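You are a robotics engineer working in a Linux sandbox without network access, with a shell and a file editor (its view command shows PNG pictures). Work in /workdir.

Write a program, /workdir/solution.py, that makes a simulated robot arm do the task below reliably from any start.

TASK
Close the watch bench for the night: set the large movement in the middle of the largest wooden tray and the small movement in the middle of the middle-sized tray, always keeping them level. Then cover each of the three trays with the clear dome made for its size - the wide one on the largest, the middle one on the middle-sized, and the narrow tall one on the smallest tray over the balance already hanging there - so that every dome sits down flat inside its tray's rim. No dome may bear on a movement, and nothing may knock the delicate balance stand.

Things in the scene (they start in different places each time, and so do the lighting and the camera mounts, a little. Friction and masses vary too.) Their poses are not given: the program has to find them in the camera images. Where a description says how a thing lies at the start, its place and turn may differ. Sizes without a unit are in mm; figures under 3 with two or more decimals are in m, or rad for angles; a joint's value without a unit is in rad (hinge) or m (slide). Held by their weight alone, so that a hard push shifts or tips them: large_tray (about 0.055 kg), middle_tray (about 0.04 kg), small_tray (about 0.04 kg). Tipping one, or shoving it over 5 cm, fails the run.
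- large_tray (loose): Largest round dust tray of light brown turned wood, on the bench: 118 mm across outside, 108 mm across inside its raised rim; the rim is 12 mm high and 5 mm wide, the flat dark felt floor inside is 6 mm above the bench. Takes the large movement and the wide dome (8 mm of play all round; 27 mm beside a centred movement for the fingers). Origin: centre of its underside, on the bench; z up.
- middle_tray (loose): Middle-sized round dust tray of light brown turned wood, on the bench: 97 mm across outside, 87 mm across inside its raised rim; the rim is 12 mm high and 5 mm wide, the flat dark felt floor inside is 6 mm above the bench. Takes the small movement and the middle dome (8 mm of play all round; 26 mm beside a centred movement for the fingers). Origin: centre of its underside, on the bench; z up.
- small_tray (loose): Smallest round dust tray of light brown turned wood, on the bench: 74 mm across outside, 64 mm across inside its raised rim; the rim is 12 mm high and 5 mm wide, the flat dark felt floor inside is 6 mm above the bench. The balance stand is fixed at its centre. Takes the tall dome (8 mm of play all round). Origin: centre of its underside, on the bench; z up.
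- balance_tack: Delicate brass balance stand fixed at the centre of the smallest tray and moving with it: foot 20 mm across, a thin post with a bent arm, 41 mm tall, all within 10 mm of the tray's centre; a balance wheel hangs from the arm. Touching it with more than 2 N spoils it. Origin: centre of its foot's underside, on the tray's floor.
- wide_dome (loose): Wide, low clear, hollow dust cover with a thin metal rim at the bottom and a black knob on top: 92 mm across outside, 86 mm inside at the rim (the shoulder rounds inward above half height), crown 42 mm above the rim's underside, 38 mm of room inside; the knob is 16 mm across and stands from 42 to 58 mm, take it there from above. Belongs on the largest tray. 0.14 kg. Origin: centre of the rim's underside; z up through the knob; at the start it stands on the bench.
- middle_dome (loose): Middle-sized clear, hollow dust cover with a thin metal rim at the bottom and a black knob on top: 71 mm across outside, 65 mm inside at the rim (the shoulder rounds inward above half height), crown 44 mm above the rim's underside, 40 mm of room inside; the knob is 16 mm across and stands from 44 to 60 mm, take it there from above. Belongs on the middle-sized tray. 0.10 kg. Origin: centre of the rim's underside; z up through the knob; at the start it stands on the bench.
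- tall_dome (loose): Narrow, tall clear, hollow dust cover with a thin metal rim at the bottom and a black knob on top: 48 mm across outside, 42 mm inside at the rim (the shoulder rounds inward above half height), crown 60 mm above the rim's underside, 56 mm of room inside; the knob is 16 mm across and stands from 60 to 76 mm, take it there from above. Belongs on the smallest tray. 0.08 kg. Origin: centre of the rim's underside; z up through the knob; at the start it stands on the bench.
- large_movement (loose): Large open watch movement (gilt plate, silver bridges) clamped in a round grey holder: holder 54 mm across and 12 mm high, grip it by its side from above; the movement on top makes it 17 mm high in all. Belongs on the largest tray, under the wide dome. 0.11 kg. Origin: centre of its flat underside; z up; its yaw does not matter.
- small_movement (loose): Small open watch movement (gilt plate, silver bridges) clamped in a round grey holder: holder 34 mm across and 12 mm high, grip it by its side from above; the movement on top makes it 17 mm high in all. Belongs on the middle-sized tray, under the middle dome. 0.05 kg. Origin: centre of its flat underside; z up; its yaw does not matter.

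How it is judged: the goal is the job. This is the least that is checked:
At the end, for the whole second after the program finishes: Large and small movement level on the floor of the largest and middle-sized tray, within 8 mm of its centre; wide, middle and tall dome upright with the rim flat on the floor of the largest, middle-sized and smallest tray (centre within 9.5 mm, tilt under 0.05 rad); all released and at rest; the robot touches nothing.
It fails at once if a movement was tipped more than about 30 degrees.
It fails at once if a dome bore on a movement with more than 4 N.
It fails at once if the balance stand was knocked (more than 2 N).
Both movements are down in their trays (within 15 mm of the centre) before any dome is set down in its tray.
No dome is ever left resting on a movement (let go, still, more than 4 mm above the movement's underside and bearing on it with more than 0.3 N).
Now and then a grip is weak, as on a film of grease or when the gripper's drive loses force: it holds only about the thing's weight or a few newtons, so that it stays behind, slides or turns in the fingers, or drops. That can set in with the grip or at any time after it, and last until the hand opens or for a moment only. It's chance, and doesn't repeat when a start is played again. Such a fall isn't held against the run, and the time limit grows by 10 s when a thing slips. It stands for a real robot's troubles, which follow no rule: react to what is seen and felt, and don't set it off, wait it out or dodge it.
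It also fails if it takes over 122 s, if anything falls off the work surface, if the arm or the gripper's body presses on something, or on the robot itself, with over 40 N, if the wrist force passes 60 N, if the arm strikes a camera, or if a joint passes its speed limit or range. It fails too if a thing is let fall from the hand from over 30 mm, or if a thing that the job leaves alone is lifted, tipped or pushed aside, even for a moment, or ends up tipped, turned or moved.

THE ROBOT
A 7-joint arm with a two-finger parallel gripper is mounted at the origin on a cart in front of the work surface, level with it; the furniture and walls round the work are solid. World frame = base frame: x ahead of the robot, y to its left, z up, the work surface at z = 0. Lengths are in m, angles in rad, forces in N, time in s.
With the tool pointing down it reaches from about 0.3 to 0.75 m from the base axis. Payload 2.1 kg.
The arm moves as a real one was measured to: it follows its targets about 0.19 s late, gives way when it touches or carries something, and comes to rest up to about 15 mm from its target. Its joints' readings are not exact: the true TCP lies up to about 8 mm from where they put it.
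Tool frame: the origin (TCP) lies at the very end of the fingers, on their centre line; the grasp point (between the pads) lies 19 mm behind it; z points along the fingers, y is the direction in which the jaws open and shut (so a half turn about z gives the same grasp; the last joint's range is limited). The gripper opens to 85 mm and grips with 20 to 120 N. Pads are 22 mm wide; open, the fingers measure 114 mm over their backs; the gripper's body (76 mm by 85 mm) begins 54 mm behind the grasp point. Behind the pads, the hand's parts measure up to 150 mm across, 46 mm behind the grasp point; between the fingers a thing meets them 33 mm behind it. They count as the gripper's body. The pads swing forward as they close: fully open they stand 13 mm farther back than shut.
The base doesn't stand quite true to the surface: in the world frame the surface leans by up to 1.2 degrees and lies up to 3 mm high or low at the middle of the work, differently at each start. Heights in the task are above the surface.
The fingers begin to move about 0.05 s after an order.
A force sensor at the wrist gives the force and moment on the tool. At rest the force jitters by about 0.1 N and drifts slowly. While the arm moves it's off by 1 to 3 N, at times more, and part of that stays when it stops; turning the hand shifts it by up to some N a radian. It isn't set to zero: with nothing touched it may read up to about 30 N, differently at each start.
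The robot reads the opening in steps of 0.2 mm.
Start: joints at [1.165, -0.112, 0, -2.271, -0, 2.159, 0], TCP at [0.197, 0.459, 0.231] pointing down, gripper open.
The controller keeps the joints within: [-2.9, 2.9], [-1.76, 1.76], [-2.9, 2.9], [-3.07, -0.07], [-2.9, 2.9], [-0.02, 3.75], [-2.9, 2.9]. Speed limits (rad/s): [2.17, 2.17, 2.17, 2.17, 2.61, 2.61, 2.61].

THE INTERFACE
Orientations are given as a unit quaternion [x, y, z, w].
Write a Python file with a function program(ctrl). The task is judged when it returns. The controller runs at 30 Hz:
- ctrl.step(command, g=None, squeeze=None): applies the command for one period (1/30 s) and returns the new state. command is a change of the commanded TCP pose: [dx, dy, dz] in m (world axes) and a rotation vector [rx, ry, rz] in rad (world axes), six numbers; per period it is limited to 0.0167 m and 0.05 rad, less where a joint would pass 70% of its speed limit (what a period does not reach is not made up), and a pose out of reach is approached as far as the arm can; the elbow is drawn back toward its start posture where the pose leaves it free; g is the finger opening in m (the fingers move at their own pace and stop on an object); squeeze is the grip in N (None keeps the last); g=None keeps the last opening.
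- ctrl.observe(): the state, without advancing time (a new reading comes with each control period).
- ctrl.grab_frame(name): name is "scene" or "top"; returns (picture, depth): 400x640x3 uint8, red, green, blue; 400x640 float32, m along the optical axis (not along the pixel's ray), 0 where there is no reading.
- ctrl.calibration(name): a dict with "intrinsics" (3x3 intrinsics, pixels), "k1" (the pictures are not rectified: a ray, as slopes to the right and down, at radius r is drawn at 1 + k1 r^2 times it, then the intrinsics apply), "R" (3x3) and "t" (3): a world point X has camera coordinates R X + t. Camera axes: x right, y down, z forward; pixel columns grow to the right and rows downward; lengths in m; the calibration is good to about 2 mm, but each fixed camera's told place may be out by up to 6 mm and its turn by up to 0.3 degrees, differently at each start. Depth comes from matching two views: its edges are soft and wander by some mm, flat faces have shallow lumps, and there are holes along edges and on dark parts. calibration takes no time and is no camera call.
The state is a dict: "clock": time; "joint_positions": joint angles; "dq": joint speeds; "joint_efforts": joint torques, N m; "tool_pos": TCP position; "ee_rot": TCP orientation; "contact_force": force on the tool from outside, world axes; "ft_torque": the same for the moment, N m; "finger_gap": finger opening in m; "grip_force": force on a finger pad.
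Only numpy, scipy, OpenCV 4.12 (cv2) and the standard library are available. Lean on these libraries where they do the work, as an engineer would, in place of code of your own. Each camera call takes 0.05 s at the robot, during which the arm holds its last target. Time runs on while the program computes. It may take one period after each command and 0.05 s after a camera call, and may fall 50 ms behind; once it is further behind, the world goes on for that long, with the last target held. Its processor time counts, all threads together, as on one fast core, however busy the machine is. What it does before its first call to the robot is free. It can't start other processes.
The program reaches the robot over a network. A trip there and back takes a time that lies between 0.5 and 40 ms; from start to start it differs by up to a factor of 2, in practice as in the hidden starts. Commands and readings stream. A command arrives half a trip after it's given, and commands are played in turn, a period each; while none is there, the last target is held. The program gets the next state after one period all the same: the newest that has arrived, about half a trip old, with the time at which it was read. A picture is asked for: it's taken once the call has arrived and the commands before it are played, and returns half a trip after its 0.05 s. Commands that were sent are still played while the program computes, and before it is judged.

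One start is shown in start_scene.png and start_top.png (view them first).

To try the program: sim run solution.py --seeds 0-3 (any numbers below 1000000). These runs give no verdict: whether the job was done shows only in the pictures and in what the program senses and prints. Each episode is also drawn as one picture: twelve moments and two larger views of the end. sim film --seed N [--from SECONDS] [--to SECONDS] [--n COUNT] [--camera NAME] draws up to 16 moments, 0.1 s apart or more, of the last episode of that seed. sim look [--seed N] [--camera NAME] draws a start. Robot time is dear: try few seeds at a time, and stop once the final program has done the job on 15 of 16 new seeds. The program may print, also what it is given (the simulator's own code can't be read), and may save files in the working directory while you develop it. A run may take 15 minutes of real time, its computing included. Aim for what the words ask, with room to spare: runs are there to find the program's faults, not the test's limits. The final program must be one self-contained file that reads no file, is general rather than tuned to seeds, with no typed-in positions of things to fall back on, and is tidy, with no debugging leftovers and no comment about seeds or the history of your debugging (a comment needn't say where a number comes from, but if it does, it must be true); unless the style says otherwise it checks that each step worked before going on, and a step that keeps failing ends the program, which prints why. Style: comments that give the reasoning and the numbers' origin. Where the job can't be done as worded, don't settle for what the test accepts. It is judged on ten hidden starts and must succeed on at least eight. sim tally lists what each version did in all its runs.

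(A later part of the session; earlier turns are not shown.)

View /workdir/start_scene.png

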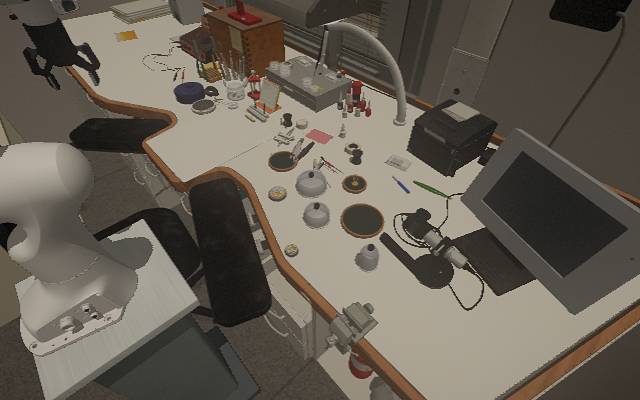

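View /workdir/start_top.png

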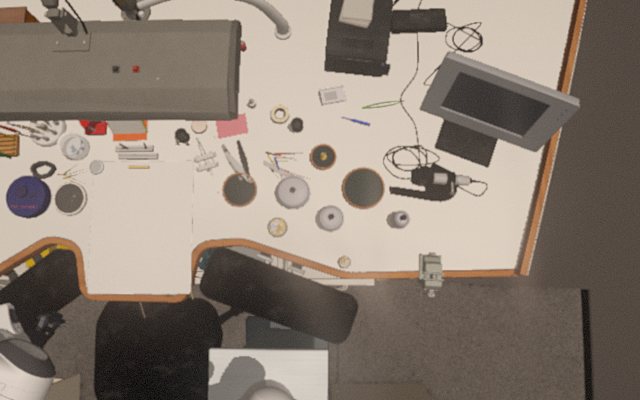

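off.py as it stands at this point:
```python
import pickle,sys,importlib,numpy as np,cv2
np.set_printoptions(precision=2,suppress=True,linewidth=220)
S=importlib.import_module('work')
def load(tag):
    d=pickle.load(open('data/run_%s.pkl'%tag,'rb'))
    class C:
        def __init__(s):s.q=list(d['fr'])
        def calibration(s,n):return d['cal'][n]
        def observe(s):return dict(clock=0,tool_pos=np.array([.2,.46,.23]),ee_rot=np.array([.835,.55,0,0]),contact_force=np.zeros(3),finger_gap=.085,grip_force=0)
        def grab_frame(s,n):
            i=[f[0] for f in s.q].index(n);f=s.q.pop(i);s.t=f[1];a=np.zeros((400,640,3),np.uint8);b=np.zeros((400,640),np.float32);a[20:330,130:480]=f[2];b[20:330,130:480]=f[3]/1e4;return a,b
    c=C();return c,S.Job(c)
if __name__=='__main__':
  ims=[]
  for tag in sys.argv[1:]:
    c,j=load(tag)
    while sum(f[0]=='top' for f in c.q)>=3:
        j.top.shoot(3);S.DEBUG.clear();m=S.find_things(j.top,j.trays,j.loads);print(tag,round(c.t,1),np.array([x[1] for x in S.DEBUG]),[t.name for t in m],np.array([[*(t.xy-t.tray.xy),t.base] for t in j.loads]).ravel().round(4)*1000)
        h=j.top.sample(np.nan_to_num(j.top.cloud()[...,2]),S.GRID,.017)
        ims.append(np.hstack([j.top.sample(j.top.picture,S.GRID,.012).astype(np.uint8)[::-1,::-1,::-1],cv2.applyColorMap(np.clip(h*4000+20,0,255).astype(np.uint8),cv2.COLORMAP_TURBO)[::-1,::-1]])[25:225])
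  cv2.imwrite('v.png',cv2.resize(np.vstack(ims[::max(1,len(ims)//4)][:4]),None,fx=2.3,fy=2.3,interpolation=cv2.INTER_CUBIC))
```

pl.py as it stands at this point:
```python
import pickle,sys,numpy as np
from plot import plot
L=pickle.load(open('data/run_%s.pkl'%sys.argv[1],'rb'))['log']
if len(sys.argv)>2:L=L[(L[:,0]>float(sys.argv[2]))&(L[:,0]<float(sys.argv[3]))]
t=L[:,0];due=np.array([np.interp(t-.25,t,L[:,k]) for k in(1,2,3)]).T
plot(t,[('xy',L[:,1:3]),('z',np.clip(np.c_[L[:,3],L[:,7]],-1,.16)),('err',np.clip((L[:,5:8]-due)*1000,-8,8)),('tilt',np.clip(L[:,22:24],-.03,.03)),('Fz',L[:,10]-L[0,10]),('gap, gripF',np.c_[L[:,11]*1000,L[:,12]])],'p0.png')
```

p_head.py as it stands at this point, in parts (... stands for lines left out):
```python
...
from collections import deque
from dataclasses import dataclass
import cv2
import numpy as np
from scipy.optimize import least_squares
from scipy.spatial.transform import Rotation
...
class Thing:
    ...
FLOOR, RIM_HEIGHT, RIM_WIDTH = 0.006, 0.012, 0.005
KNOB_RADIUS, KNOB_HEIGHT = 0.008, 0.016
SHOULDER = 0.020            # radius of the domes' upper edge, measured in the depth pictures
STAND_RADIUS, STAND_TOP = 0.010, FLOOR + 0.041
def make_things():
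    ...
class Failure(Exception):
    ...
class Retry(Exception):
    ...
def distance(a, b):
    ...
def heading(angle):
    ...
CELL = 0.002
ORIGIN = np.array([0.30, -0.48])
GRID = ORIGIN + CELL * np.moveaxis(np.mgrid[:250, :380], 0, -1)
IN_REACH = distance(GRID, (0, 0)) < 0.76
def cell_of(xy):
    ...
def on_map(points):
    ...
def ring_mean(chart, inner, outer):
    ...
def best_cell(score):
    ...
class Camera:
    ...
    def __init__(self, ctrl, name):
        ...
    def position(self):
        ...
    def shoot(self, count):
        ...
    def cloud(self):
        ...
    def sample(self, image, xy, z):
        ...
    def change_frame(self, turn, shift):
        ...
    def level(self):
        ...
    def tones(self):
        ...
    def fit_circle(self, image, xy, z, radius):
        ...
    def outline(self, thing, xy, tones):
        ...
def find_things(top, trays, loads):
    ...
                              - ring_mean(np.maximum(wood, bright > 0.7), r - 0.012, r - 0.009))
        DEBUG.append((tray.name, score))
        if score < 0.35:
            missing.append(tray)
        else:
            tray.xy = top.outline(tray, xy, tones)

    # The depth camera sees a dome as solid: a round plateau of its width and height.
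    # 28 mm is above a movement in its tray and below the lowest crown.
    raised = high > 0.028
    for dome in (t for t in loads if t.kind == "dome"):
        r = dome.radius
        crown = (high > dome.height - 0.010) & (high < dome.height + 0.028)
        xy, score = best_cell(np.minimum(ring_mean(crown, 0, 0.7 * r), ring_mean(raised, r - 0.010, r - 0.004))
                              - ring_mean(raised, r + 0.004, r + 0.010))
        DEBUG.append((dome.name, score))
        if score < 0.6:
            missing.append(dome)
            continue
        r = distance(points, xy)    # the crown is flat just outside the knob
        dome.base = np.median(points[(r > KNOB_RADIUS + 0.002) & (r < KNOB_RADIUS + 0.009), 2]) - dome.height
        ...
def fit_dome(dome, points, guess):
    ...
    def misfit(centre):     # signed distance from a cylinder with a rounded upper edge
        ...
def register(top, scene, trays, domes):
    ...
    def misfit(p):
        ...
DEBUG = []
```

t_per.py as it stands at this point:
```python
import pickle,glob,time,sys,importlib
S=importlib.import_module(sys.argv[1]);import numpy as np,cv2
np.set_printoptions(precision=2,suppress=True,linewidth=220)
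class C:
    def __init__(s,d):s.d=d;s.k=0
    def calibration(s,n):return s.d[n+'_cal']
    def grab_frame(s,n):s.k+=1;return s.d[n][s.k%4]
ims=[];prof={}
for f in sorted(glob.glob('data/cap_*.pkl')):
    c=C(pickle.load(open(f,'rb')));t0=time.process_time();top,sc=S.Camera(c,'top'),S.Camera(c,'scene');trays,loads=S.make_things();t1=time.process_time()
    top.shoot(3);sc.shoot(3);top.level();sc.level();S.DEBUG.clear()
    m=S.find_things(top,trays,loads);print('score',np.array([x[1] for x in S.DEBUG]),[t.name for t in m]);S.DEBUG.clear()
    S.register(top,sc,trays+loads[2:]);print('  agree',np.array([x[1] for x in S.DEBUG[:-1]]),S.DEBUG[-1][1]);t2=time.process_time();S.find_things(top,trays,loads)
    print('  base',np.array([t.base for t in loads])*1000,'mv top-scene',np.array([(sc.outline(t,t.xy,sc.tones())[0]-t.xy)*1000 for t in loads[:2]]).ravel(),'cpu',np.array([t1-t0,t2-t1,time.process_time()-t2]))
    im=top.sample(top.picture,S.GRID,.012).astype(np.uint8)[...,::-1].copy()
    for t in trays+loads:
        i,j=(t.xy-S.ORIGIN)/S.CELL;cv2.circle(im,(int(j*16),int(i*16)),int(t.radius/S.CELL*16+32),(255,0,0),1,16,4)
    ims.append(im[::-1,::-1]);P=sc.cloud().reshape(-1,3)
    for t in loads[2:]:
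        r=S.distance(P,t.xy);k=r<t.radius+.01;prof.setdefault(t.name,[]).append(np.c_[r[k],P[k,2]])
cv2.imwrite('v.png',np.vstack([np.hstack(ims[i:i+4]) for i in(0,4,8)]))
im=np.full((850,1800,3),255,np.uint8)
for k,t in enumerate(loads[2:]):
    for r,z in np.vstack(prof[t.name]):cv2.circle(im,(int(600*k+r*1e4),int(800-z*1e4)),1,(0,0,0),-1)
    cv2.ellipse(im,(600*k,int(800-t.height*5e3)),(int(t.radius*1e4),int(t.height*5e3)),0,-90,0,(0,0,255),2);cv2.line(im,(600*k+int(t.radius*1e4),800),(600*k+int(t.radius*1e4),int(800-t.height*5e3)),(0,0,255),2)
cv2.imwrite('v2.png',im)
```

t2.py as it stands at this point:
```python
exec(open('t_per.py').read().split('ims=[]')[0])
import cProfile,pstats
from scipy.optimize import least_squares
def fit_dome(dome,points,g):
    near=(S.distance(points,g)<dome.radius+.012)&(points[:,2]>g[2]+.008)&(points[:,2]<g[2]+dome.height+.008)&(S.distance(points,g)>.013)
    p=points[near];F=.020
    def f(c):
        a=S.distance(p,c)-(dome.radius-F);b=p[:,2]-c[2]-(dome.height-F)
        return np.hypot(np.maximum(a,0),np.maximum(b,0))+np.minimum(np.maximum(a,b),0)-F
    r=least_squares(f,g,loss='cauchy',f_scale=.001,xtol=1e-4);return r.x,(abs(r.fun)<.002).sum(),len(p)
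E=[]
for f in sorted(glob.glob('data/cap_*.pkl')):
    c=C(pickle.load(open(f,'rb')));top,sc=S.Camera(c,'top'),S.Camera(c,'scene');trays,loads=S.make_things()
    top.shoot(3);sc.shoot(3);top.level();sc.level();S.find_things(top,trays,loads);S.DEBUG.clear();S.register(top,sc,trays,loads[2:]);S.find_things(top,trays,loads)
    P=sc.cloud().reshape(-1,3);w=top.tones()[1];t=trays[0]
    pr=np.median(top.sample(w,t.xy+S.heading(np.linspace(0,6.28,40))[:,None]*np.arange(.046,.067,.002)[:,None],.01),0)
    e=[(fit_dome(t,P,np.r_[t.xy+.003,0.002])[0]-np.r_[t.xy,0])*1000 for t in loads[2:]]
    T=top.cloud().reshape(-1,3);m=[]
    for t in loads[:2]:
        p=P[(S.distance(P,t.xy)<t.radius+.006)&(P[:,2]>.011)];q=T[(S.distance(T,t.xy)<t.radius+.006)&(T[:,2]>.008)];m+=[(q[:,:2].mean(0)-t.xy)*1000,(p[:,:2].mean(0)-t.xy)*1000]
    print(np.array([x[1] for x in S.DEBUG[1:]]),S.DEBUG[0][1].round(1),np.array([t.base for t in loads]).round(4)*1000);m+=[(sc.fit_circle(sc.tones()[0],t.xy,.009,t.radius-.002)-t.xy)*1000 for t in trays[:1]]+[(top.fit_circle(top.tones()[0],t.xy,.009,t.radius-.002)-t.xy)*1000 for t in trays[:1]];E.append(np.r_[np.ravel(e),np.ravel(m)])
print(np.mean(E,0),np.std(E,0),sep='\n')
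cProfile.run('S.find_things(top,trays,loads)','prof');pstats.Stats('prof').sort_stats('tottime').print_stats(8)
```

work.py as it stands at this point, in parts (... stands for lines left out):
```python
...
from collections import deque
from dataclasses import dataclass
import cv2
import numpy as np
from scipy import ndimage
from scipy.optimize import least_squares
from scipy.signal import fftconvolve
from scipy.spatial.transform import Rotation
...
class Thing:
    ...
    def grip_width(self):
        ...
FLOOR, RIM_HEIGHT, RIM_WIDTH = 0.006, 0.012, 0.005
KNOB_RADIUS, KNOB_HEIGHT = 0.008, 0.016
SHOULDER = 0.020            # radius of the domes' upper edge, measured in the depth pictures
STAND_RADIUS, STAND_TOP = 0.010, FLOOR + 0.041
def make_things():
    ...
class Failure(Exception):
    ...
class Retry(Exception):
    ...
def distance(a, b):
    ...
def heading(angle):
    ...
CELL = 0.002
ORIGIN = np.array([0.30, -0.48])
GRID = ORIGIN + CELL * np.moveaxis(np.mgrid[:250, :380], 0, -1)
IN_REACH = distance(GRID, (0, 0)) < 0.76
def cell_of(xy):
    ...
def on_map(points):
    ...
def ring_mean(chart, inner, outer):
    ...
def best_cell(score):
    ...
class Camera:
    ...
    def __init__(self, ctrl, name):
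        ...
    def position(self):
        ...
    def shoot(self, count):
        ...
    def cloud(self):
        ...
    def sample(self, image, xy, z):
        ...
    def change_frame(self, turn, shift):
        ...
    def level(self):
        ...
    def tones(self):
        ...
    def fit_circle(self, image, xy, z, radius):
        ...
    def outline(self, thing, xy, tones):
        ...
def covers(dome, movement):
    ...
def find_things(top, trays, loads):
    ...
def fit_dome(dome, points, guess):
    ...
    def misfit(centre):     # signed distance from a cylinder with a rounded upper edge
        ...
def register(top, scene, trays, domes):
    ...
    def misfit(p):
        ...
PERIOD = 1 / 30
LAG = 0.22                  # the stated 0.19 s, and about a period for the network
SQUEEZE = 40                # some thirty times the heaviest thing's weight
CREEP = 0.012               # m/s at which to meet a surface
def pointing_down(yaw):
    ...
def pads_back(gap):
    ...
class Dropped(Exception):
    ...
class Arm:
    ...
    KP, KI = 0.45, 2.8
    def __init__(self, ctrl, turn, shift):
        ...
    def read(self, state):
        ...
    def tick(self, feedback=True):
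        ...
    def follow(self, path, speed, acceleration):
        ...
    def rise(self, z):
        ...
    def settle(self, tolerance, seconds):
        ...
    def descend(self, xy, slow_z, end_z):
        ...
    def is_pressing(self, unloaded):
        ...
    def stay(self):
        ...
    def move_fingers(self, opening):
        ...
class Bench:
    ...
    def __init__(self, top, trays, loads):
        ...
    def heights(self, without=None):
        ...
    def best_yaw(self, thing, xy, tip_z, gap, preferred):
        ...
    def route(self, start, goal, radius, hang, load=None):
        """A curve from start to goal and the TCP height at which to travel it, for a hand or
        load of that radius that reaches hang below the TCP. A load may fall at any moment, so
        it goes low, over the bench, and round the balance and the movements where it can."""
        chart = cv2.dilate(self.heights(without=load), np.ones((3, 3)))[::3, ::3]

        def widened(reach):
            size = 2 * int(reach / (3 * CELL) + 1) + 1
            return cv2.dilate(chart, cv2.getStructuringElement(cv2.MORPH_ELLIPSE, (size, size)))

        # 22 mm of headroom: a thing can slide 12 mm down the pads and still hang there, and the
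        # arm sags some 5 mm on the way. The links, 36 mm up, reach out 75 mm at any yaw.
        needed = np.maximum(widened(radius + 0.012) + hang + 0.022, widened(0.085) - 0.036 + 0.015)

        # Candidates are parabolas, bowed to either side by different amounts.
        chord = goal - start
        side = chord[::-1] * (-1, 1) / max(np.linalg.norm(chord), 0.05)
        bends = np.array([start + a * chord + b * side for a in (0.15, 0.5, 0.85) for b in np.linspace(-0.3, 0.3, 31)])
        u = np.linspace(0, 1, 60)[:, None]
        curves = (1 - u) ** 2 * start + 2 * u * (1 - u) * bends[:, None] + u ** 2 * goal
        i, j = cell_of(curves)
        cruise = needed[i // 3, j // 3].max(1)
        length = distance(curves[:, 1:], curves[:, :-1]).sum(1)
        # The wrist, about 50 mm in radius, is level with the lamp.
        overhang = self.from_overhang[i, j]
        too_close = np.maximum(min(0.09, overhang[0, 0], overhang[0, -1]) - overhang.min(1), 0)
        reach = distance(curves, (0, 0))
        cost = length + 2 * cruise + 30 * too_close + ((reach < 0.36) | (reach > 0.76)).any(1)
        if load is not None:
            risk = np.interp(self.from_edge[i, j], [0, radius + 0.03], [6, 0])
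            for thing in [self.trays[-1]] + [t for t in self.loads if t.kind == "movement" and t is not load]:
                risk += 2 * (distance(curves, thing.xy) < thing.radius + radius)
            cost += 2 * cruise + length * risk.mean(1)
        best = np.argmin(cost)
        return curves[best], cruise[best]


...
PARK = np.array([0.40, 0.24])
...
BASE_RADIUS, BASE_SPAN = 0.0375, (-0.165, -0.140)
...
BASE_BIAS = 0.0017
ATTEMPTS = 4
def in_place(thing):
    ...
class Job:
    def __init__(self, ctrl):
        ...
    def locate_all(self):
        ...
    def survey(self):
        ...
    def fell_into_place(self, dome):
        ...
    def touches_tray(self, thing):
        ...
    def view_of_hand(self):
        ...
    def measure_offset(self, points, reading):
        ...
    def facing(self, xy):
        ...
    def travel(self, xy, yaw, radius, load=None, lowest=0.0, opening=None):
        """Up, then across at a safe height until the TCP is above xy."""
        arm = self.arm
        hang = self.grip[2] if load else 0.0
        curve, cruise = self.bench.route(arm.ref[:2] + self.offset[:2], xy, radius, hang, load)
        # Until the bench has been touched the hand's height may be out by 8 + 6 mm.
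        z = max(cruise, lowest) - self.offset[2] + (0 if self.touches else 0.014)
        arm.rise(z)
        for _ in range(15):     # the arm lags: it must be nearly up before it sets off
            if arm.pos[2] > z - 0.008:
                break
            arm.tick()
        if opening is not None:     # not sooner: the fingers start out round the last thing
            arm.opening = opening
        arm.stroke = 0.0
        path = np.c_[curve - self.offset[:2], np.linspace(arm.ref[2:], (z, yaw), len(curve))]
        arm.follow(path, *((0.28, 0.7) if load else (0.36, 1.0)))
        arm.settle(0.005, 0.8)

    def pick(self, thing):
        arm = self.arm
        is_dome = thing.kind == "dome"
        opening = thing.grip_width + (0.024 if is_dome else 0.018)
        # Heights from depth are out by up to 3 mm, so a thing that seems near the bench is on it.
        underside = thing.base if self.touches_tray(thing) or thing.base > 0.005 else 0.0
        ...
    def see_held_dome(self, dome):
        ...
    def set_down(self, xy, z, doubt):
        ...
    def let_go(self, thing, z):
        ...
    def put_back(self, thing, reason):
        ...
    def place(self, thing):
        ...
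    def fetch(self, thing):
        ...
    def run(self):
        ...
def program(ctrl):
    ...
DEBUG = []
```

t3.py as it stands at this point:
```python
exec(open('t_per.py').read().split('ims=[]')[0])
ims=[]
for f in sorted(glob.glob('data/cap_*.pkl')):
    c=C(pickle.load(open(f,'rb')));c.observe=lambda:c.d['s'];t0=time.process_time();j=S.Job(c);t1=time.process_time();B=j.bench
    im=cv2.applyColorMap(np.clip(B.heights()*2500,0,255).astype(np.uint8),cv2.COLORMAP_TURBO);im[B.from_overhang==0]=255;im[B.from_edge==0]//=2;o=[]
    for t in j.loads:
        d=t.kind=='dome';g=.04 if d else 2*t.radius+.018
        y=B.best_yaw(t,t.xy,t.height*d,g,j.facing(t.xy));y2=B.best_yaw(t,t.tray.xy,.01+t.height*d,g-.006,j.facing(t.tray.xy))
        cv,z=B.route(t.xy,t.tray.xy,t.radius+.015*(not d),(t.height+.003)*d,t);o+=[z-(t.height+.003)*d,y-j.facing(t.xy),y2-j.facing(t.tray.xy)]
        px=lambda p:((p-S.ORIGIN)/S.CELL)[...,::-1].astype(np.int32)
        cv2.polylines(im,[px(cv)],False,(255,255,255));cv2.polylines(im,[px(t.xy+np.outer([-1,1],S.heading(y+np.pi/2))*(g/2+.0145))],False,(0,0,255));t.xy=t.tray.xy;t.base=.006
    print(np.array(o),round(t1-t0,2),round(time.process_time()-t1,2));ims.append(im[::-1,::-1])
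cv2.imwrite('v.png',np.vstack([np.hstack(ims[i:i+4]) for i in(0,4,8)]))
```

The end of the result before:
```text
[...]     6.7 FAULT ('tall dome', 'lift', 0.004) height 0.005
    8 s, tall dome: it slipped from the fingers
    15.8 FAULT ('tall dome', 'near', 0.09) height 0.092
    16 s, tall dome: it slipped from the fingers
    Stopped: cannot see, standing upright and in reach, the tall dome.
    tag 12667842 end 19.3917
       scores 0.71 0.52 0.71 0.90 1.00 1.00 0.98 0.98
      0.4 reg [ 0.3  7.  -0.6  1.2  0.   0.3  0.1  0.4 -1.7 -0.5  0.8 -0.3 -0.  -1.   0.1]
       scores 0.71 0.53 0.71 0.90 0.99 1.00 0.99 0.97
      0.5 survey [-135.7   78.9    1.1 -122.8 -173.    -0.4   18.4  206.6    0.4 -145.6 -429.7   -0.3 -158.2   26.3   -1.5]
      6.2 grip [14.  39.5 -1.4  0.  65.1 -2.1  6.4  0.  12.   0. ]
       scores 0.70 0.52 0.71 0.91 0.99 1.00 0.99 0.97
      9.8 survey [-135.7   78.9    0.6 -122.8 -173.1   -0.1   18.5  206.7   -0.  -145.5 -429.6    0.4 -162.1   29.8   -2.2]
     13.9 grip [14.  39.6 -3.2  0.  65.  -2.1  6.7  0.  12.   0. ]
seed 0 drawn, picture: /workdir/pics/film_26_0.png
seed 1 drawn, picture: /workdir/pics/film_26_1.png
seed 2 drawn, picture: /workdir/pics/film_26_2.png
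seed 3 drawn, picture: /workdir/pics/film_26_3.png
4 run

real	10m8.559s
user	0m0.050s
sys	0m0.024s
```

```bash
cd /workdir; python3 off.py 12667842 | cut -c1-100;  python3 pl.py 11683751 44 55; sim film --seed 3 --from 15.6 --to 17.2 --n 16
```

View /workdir/pics/film_26_3.png

View /workdir/p0.png

```text
12667842 9.8 [0.7  0.52 0.71 0.91 0.99 1.   0.99 0.97] [] [-135.7   78.9    0.6 -122.8 -173.1   -0.1
12667842 18.7 [0.7  0.51 0.71 0.71 1.   0.55 1.   0.95] ['tall dome'] [-135.7   78.9    0.8 -122.9 -
12667842 18.9 [0.7  0.52 0.71 0.74 0.97 0.56 0.99 0.93] ['tall dome'] [-135.7   78.9    1.4 -122.8 -
12667842 19.1 [0.7  0.51 0.71 0.68 0.98 0.59 0.98 0.96] ['tall dome'] [-135.7   79.     0.5 -122.7 -
12667842 19.3 [0.7  0.52 0.71 0.75 0.98 0.55 0.99 0.96] ['tall dome'] [-135.7   78.9    0.6 -122.9 -
picture: /workdir/pics/part_0_3.png
```

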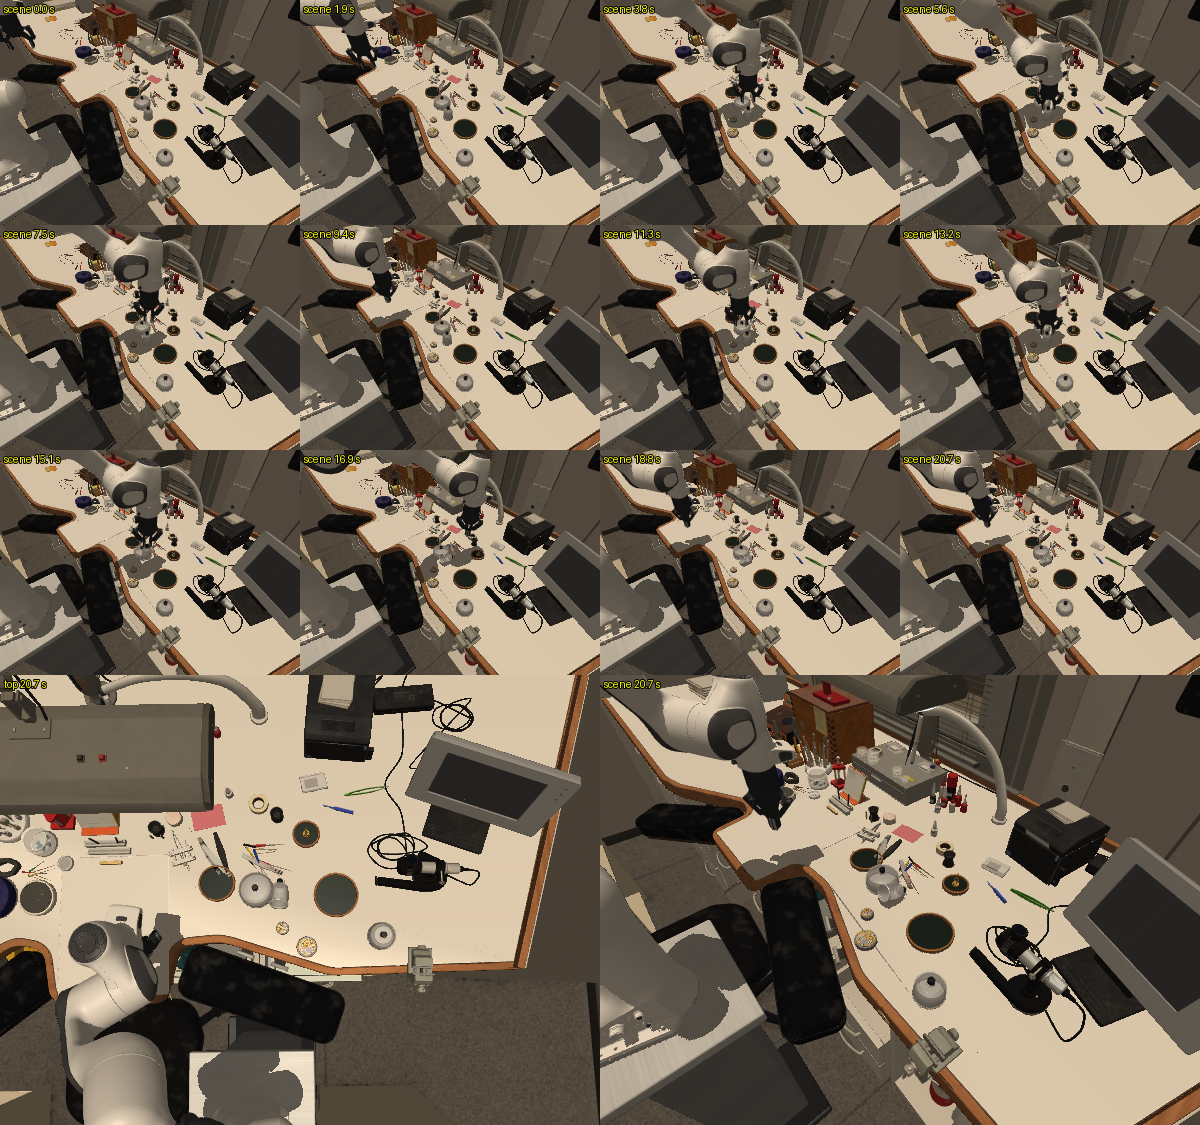

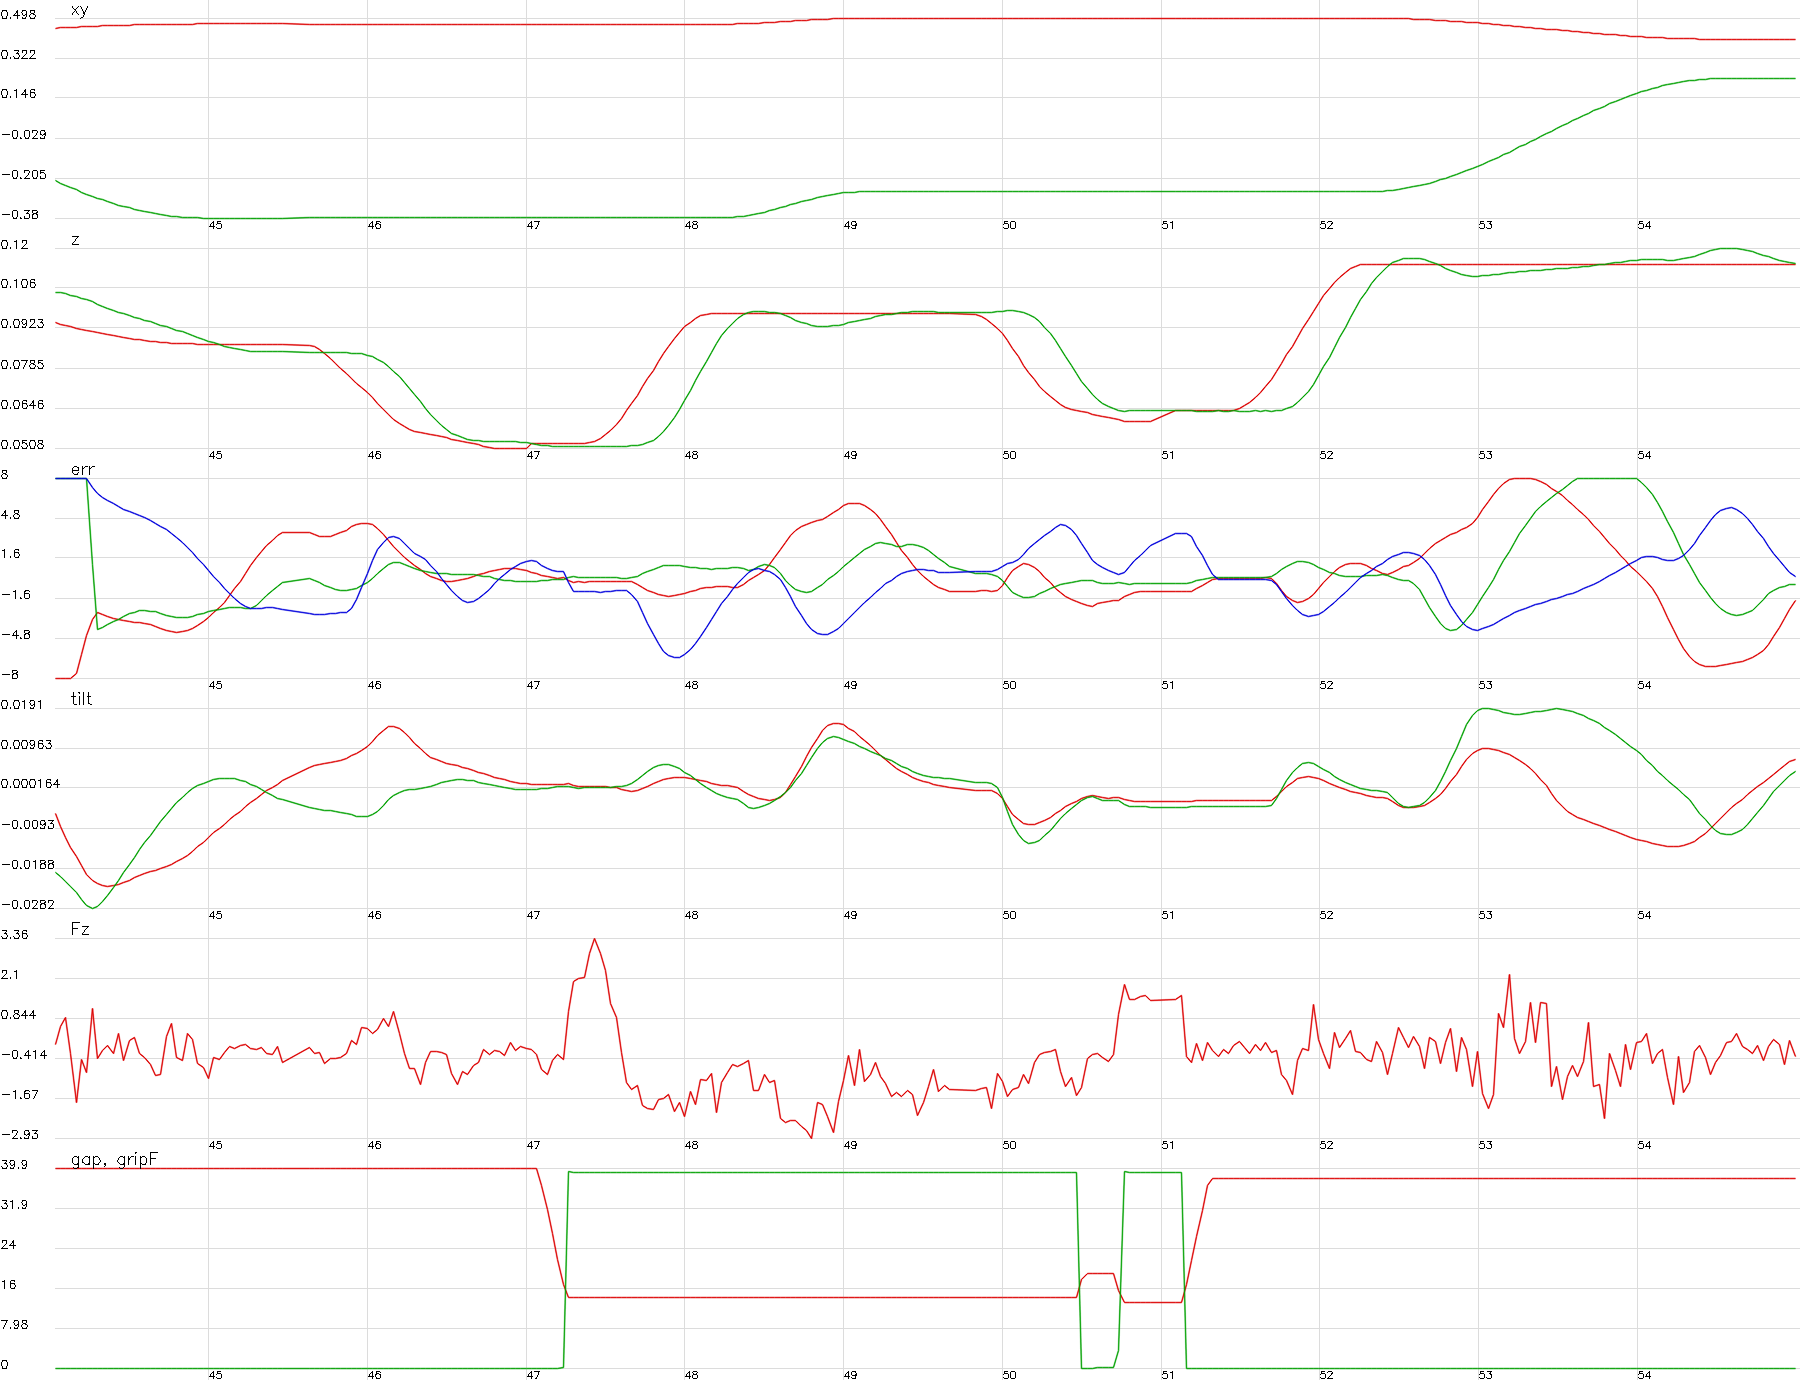

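```bash
cd /workdir; python3 pl.py 12207941 47 56; python3 - <<'E'
exec(open('ed.py').read())
rep("ring_mean(raised, r - 0.010, r - 0.004))","ring_mean(raised, r - 0.011, r - 0.005))")
rep("ring_mean(raised, r + 0.004, r + 0.010))","ring_mean(raised, r + 0.007, r + 0.012))")
save()
E
cat > t4.py <<'E'
exec(open('t_per.py').read().split('ims=[]')[0])
import off
rec=[];bc=S.best_cell
def best(sc):
    xy,v=bc(sc);x2,v2=bc(np.where(S.distance(S.GRID,xy)>.035,sc,-9));rec.append((v,v2));return xy,v
S.best_cell=best;A=[]
for f in sorted(glob.glob('data/cap_*.pkl')):
    c=C(pickle.load(open(f,'rb')));c.observe=lambda:c.d['s'];j=S.Job(c);A.append(rec[-8:])
for f in sorted(glob.glob('data/run_*.pkl')):
    c,j=off.load(f[9:-4])
    while sum(f[0]=='top' for f in c.q)>=3:
        rec.clear();j.top.shoot(3);m=S.find_things(j.top,j.trays,j.loads);r=(rec+[(np.nan,np.nan)]*2)[:8]
        if c.t>15 and '12667842' in f:print('toppled',r[5],m and m[0].name)
        elif len(rec)!=7:A.append(r)
A=np.array(A);print(len(A),'true min',np.nanmin(A[...,0],0),'\nrunner-up max',np.nanmax(A[...,1],0))
E
OMP_NUM_THREADS=1 python3 t4.py work
```

View /workdir/p0.png

```text
toppled (np.float32(0.61855197), np.float32(0.35859737)) []
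toppled (np.float32(0.62918556), np.float32(0.35904968)) []
toppled (np.float32(0.63868785), np.float32(0.3432126)) []
toppled (np.float32(0.608371), np.float32(0.3739819)) []
25 true min [0.65 0.51 0.7  0.78 0.94 0.96 0.88 0.95] 
runner-up max [0.08 0.17 0.18 0.48 0.99 0.7  0.5  0.77]
```

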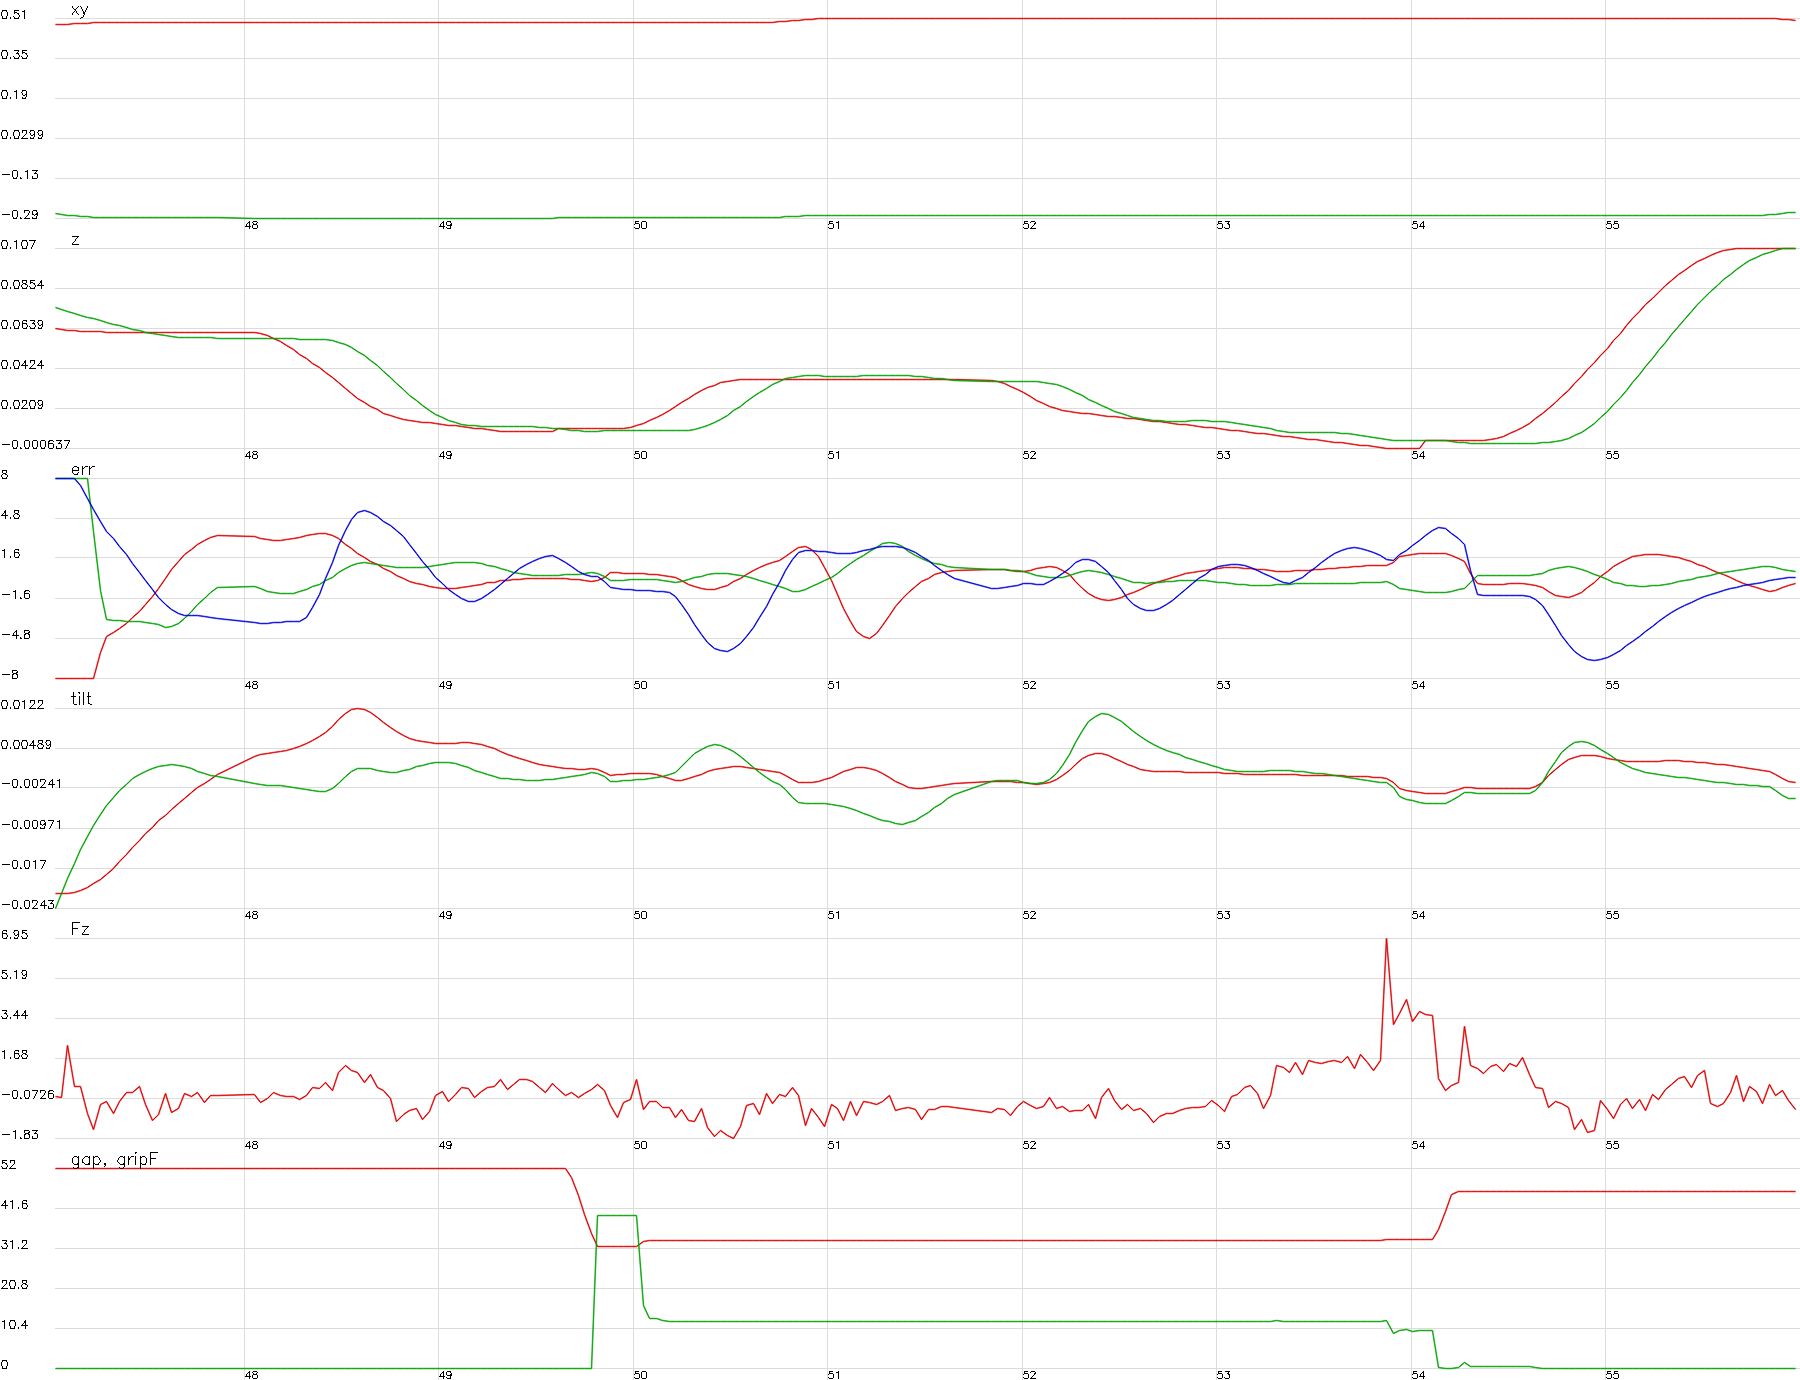

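```bash
cd /workdir; sed -i 's/rec.append((v,v2))/rec.append((v,v2,*x2,*xy))/; s/(np.nan,np.nan)\]/(np.nan,)*6]/' t4.py; cat >> t4.py <<'E'
for k in range(3,8):
    print(k);print(A[np.argsort(-np.nan_to_num(A[:,k,1]))[:4],k])
E
OMP_NUM_THREADS=1 python3 t4.py work | tail -25
```

```text
3
[[ 1.    0.48  0.36 -0.42  0.5   0.03]
 [ 0.95  0.48  0.36 -0.42  0.56 -0.14]
 [ 0.89  0.48  0.36 -0.42  0.48 -0.05]
 [ 1.    0.48  0.36 -0.42  0.5   0.03]]
4
[[ 1.    0.99  0.48 -0.05  0.4  -0.31]
 [ 1.    0.99  0.48 -0.05  0.4  -0.31]
 [ 1.    0.99  0.48 -0.05  0.4  -0.31]
 [ 0.99  0.98  0.58  0.01  0.53 -0.12]]
5
[[ 0.96  0.7   0.37 -0.43  0.56 -0.  ]
 [ 1.    0.7   0.37 -0.43  0.55 -0.  ]
 [ 0.99  0.68  0.37 -0.43  0.56  0.  ]
 [ 1.    0.66  0.37 -0.43  0.53 -0.11]]
6
[[ 0.96  0.5   0.4  -0.43  0.51 -0.08]
 [ 0.99  0.47  0.39 -0.43  0.42 -0.21]
 [ 0.97  0.41  0.76 -0.06  0.69 -0.15]
 [ 0.99  0.4   0.76 -0.07  0.44 -0.2 ]]
7
[[ 0.99  0.77  0.58 -0.34  0.43 -0.15]
 [ 0.98  0.74  0.41 -0.44  0.48 -0.01]
 [ 0.99  0.73  0.4  -0.45  0.69 -0.13]
 [ 0.97  0.69  0.41 -0.44  0.43 -0.22]]
```

```bash
cd /workdir; python3 - <<'E'
exec(open('ed.py').read())
between("    # The depth camera sees a dome as solid","def fit_dome",'''    # The depth camera sees a dome as solid: a round plateau of its width and height, with a
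    # dark knob near the middle. 28 mm is above a movement in its tray and below any crown.
    # The widest is sought first, so that a narrower one cannot be found inside it.
    raised = high > 0.028
    under_dome = np.zeros_like(raised)
    for dome in (t for t in loads if t.kind == "dome"):
        r = dome.radius
        crown = (high > dome.height - 0.010) & (high < dome.height + 0.028) & ~under_dome
        plateau = np.minimum(ring_mean(crown, 0, 0.7 * r), ring_mean(raised, r - 0.012, r - 0.006))
        shade = top.sample(tones[0], GRID, dome.height + KNOB_HEIGHT)
        contrast = 1 - ring_mean(shade, 0, 0.005) / (ring_mean(shade, 0.011, 0.016) + 0.05)
        knob = np.clip(ndimage.maximum_filter(contrast, 9) / 0.4, 0, 1)     # 8 mm aside if it leans
        xy, score = best_cell(knob * plateau - ring_mean(raised, r + 0.003, r + 0.009))
        DEBUG.append((dome.name, score))
        if score < 0.6:
            missing.append(dome)
            continue
        under_dome |= distance(GRID, xy) < r + 0.006
        r = distance(points, xy)    # the crown is flat just outside the knob
        dome.base = np.median(points[(r > KNOB_RADIUS + 0.002) & (r < KNOB_RADIUS + 0.009), 2]) - dome.height
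        dome.xy = top.outline(dome, xy, tones)

    # A movement is a low, partly gilt disc that stands above its surroundings.
    # The balance stand and the trays' rims are warm too, but too small or too thin for that.
    ground = np.zeros_like(low)
    for tray in trays:
        if tray not in missing:
            ground[distance(GRID, tray.xy) < tray.radius] = FLOOR
    standing = np.clip((low - ground - 0.004) / 0.007, 0, 1) * ~under_dome
    lump = standing * (low < 0.038)
    for movement in (t for t in loads if t.kind == "movement"):
        if any(covers(dome, movement) for dome in loads):
            continue        # hidden from the depth camera; it stays where it was last seen
        r = movement.radius
        gilt = np.clip(ring_mean((warm > 0.07) & (bright > 0.45), 0, r - 0.004) / 0.15, 0, 1)
        filled = np.minimum(ring_mean(lump, 0, r - 0.004), ring_mean(lump, r - 0.009, r - 0.004))
        xy, score = best_cell(gilt * filled - ring_mean(standing, r + 0.003, r + 0.008))
        DEBUG.append((movement.name, score))
        if score < 0.6:
            missing.append(movement)
            continue
        # In the depth pictures most of the face lies some 2 mm below the full height.
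        movement.base = np.median(points[distance(points, xy) < r - 0.007, 2]) - (movement.height - 0.002)
        movement.xy = top.outline(movement, xy, tones)
    return missing


''')
rep('''"""A curve from start to goal and the TCP height at which to travel it, for a hand or''','''"""A path (x, y, z) for the TCP from above start to above goal, for a hand or''')
rep('''"""A path (x, y, z) for the TCP from above start to above goal, for a hand or
        load of that radius that reaches hang below the TCP. A load may fall at any moment, so
        it goes low, over the bench, and round the balance and the movements where it can."""''','''"""A path (x, y, z) for the TCP from above start to above goal, for a hand or load of
        that radius that reaches hang below the TCP. A load may fall at any moment, so it goes
        low, away from the bench's edge, and round the balance and the movements if it can."""''')
rep("""        cruise = needed[i // 3, j // 3].max(1)
""","""        z = needed[i // 3, j // 3]
""")
rep("cost = length + 2 * cruise + 30","cost = length + 2 * z.max(1) + 30")
rep("cost += 2 * cruise + length * risk.mean(1)","cost += length * (risk + 15 * (z - hang)).mean(1)")
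rep("""        return curves[best], cruise[best]
""","""        curve, z = curves[best], z[best]
        # Steps in the height become ramps of 1 in 2, whose corners are then rounded from above.
        z = (z - distance(curve[:, None], curve) / 2).max(1)
        z = ndimage.uniform_filter1d(ndimage.maximum_filter1d(z, 9), 9, mode="nearest")
        return np.c_[curve, z]
""")
between('        """Up, then across at a safe height','    def pick(','''        """Up, then across at a safe height until the TCP is above xy."""
        arm = self.arm
        hang = self.grip[2] if load else 0.0
        path = self.bench.route(arm.ref[:2] + self.offset[:2], xy, radius, hang, load)
        # Until the bench has been touched the hand's height may be out by 8 + 6 mm.
        path[:, 2] += 0 if self.touches else 0.014
        if load is None:    # nothing is gained by keeping an empty hand low
            path[:, 2] = max(path[:, 2].max(), lowest)
        path -= self.offset
        arm.rise(path[0, 2])
        for _ in range(15):     # the arm lags: it must be nearly up before it sets off
            if arm.pos[2] > path[0, 2] - 0.008:
                break
            arm.tick()
        if opening is not None:     # not sooner: the fingers start out round the last thing
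            arm.opening = opening
        arm.stroke = 0.0
        path[:, 2] += np.linspace(arm.ref[2] - path[0, 2], 0, len(path))    # if it starts higher
        # A load goes slowly, so that it would land upright rather than tumble.
        speed, acceleration = (0.2, 0.5) if load else (0.36, 1.0)
        arm.follow(np.c_[path, np.linspace(arm.ref[3], yaw, len(path))], speed, acceleration)
        arm.settle(0.005, 0.8)

''')
save()
E
OMP_NUM_THREADS=1 python3 t4.py work
python3 - <<'E'
s=open('/workdir/t3.py').read()
s=s.replace("y=B.best_yaw(t,t.xy,t.height*d,g,j.facing(t.xy))","y=B.best_yaw(t,t.xy,t.height*d,g,j.facing(t.xy))[0]").replace("j.facing(t.tray.xy))\n","j.facing(t.tray.xy))[0]\n").replace("cv,z=B.route(t.xy,t.tray.xy,t.radius+.015*(not d),(t.height+.003)*d,t);o+=[z-(t.height+.003)*d,y-j.facing(t.xy),y2-j.facing(t.tray.xy)]","cv=B.route(t.xy,t.tray.xy,t.radius+.015*(not d),(t.height+.003)*d,t);o+=[cv[[0,30,-1],2]*1000-(t.height+.003)*d*1000];cv=cv[:,:2]").replace("print(np.array(o),","print(np.array(o).round().ravel(),")
open('/workdir/t3.py','w').write(s)
E
OMP_NUM_THREADS=1 python3 t3.py work
```

View /workdir/v.png

```text
toppled (np.float32(0.32788703), np.float32(0.15417235), np.float64(0.322), np.float64(-0.428), np.float64(0.374), np.float64(-0.434)) tall dome
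toppled (np.float32(0.34997153), np.float32(0.15649793), np.float64(0.324), np.float64(-0.43), np.float64(0.374), np.float64(-0.434)) tall dome
toppled (np.float32(0.37662244), np.float32(0.1474027), np.float64(0.322), np.float64(-0.428), np.float64(0.374), np.float64(-0.434)) tall dome
toppled (np.float32(0.332968), np.float32(0.17636901), np.float64(0.322), np.float64(-0.428), np.float64(0.374), np.float64(-0.434)) tall dome
25 true min [0.65 0.51 0.7  0.87 0.96 0.96 0.88 0.95] 
runner-up max [0.08 0.17 0.2  0.42 0.46 0.41 0.37 0.57]
3
[[ 1.    0.42  0.68 -0.14  0.53  0.12]
 [ 0.91  0.41  0.39 -0.31  0.48 -0.05]
 [ 1.    0.4   0.56 -0.25  0.68 -0.15]
 [ 1.    0.39  0.46 -0.36  0.5   0.03]]
4
[[ 1.    0.46  0.57 -0.24  0.68 -0.14]
 [ 1.    0.45  0.35 -0.43  0.52 -0.07]
 [ 1.    0.44  0.35 -0.43  0.4  -0.31]
 [ 1.    0.43  0.35 -0.43  0.39 -0.31]]
5
[[ 1.    0.41  0.37 -0.43  0.53 -0.11]
 [ 1.    0.39  0.37 -0.43  0.55 -0.  ]
 [ 0.96  0.38  0.37 -0.43  0.56  0.  ]
 [ 0.99  0.37  0.37 -0.43  0.55 -0.  ]]
6
[[ 0.99  0.37  0.46 -0.07  0.42 -0.21]
 [ 0.92  0.34  0.48 -0.3   0.54  0.11]
 [ 0.88  0.34  0.4  -0.21  0.48 -0.07]
 [ 0.94  0.33  0.47 -0.    0.42 -0.14]]
7
[[ 0.97  0.57  0.51 -0.28  0.49 -0.04]
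 [ 0.99  0.55  0.48 -0.24  0.47 -0.08]
 [ 0.97  0.55  0.4  -0.22  0.45 -0.02]
 [ 0.98  0.54  0.41 -0.14  0.48 -0.01]]
[32. 34. 34. 63. 35. 34. 25. 45. 45. 26. 43. 45. 49. 70. 69.] 1.65 0.19
[79. 72. 34. 34. 34. 34. 22. 39. 45. 26. 43. 45. 51. 68. 69.] 0.96 0.11
[76. 82. 59. 33. 34. 34. 33. 45. 45. 24. 41. 45. 40. 62. 69.] 0.89 0.12
[33. 37. 37. 53. 34. 34. 56. 82. 74. 22. 22. 45. 22. 47. 69.] 0.83 0.12
[29. 38. 34. 22. 38. 38. 22. 36. 45. 22. 32. 45. 22. 23. 69.] 1.0 0.15
[56. 95. 84. 79. 80. 58. 86. 96. 82. 22. 24. 45. 22. 30. 69.] 1.21 0.12
[44. 82. 72. 61. 96. 87. 22. 36. 79. 30. 37. 45. 49. 67. 69.] 1.15 0.21
[41. 81. 53. 22. 30. 34. 49. 45. 77. 22. 22. 45. 32. 57. 69.] 1.08 0.1
[67. 38. 34. 67. 64. 41. 32. 34. 45. 22. 22. 45. 52. 68. 69.] 1.07 0.19
[41. 96. 55. 38. 31. 34. 22. 47. 68. 22. 22. 45. 26. 53. 69.] 1.25 0.15
[73. 95. 77. 22. 31. 34. 22. 49. 95. 22. 37. 45. 22. 30. 69.] 1.18 0.18
[44. 63. 59. 66. 41. 34. 66. 49. 45. 22. 33. 45. 43. 64. 69.] 1.23 0.17
```

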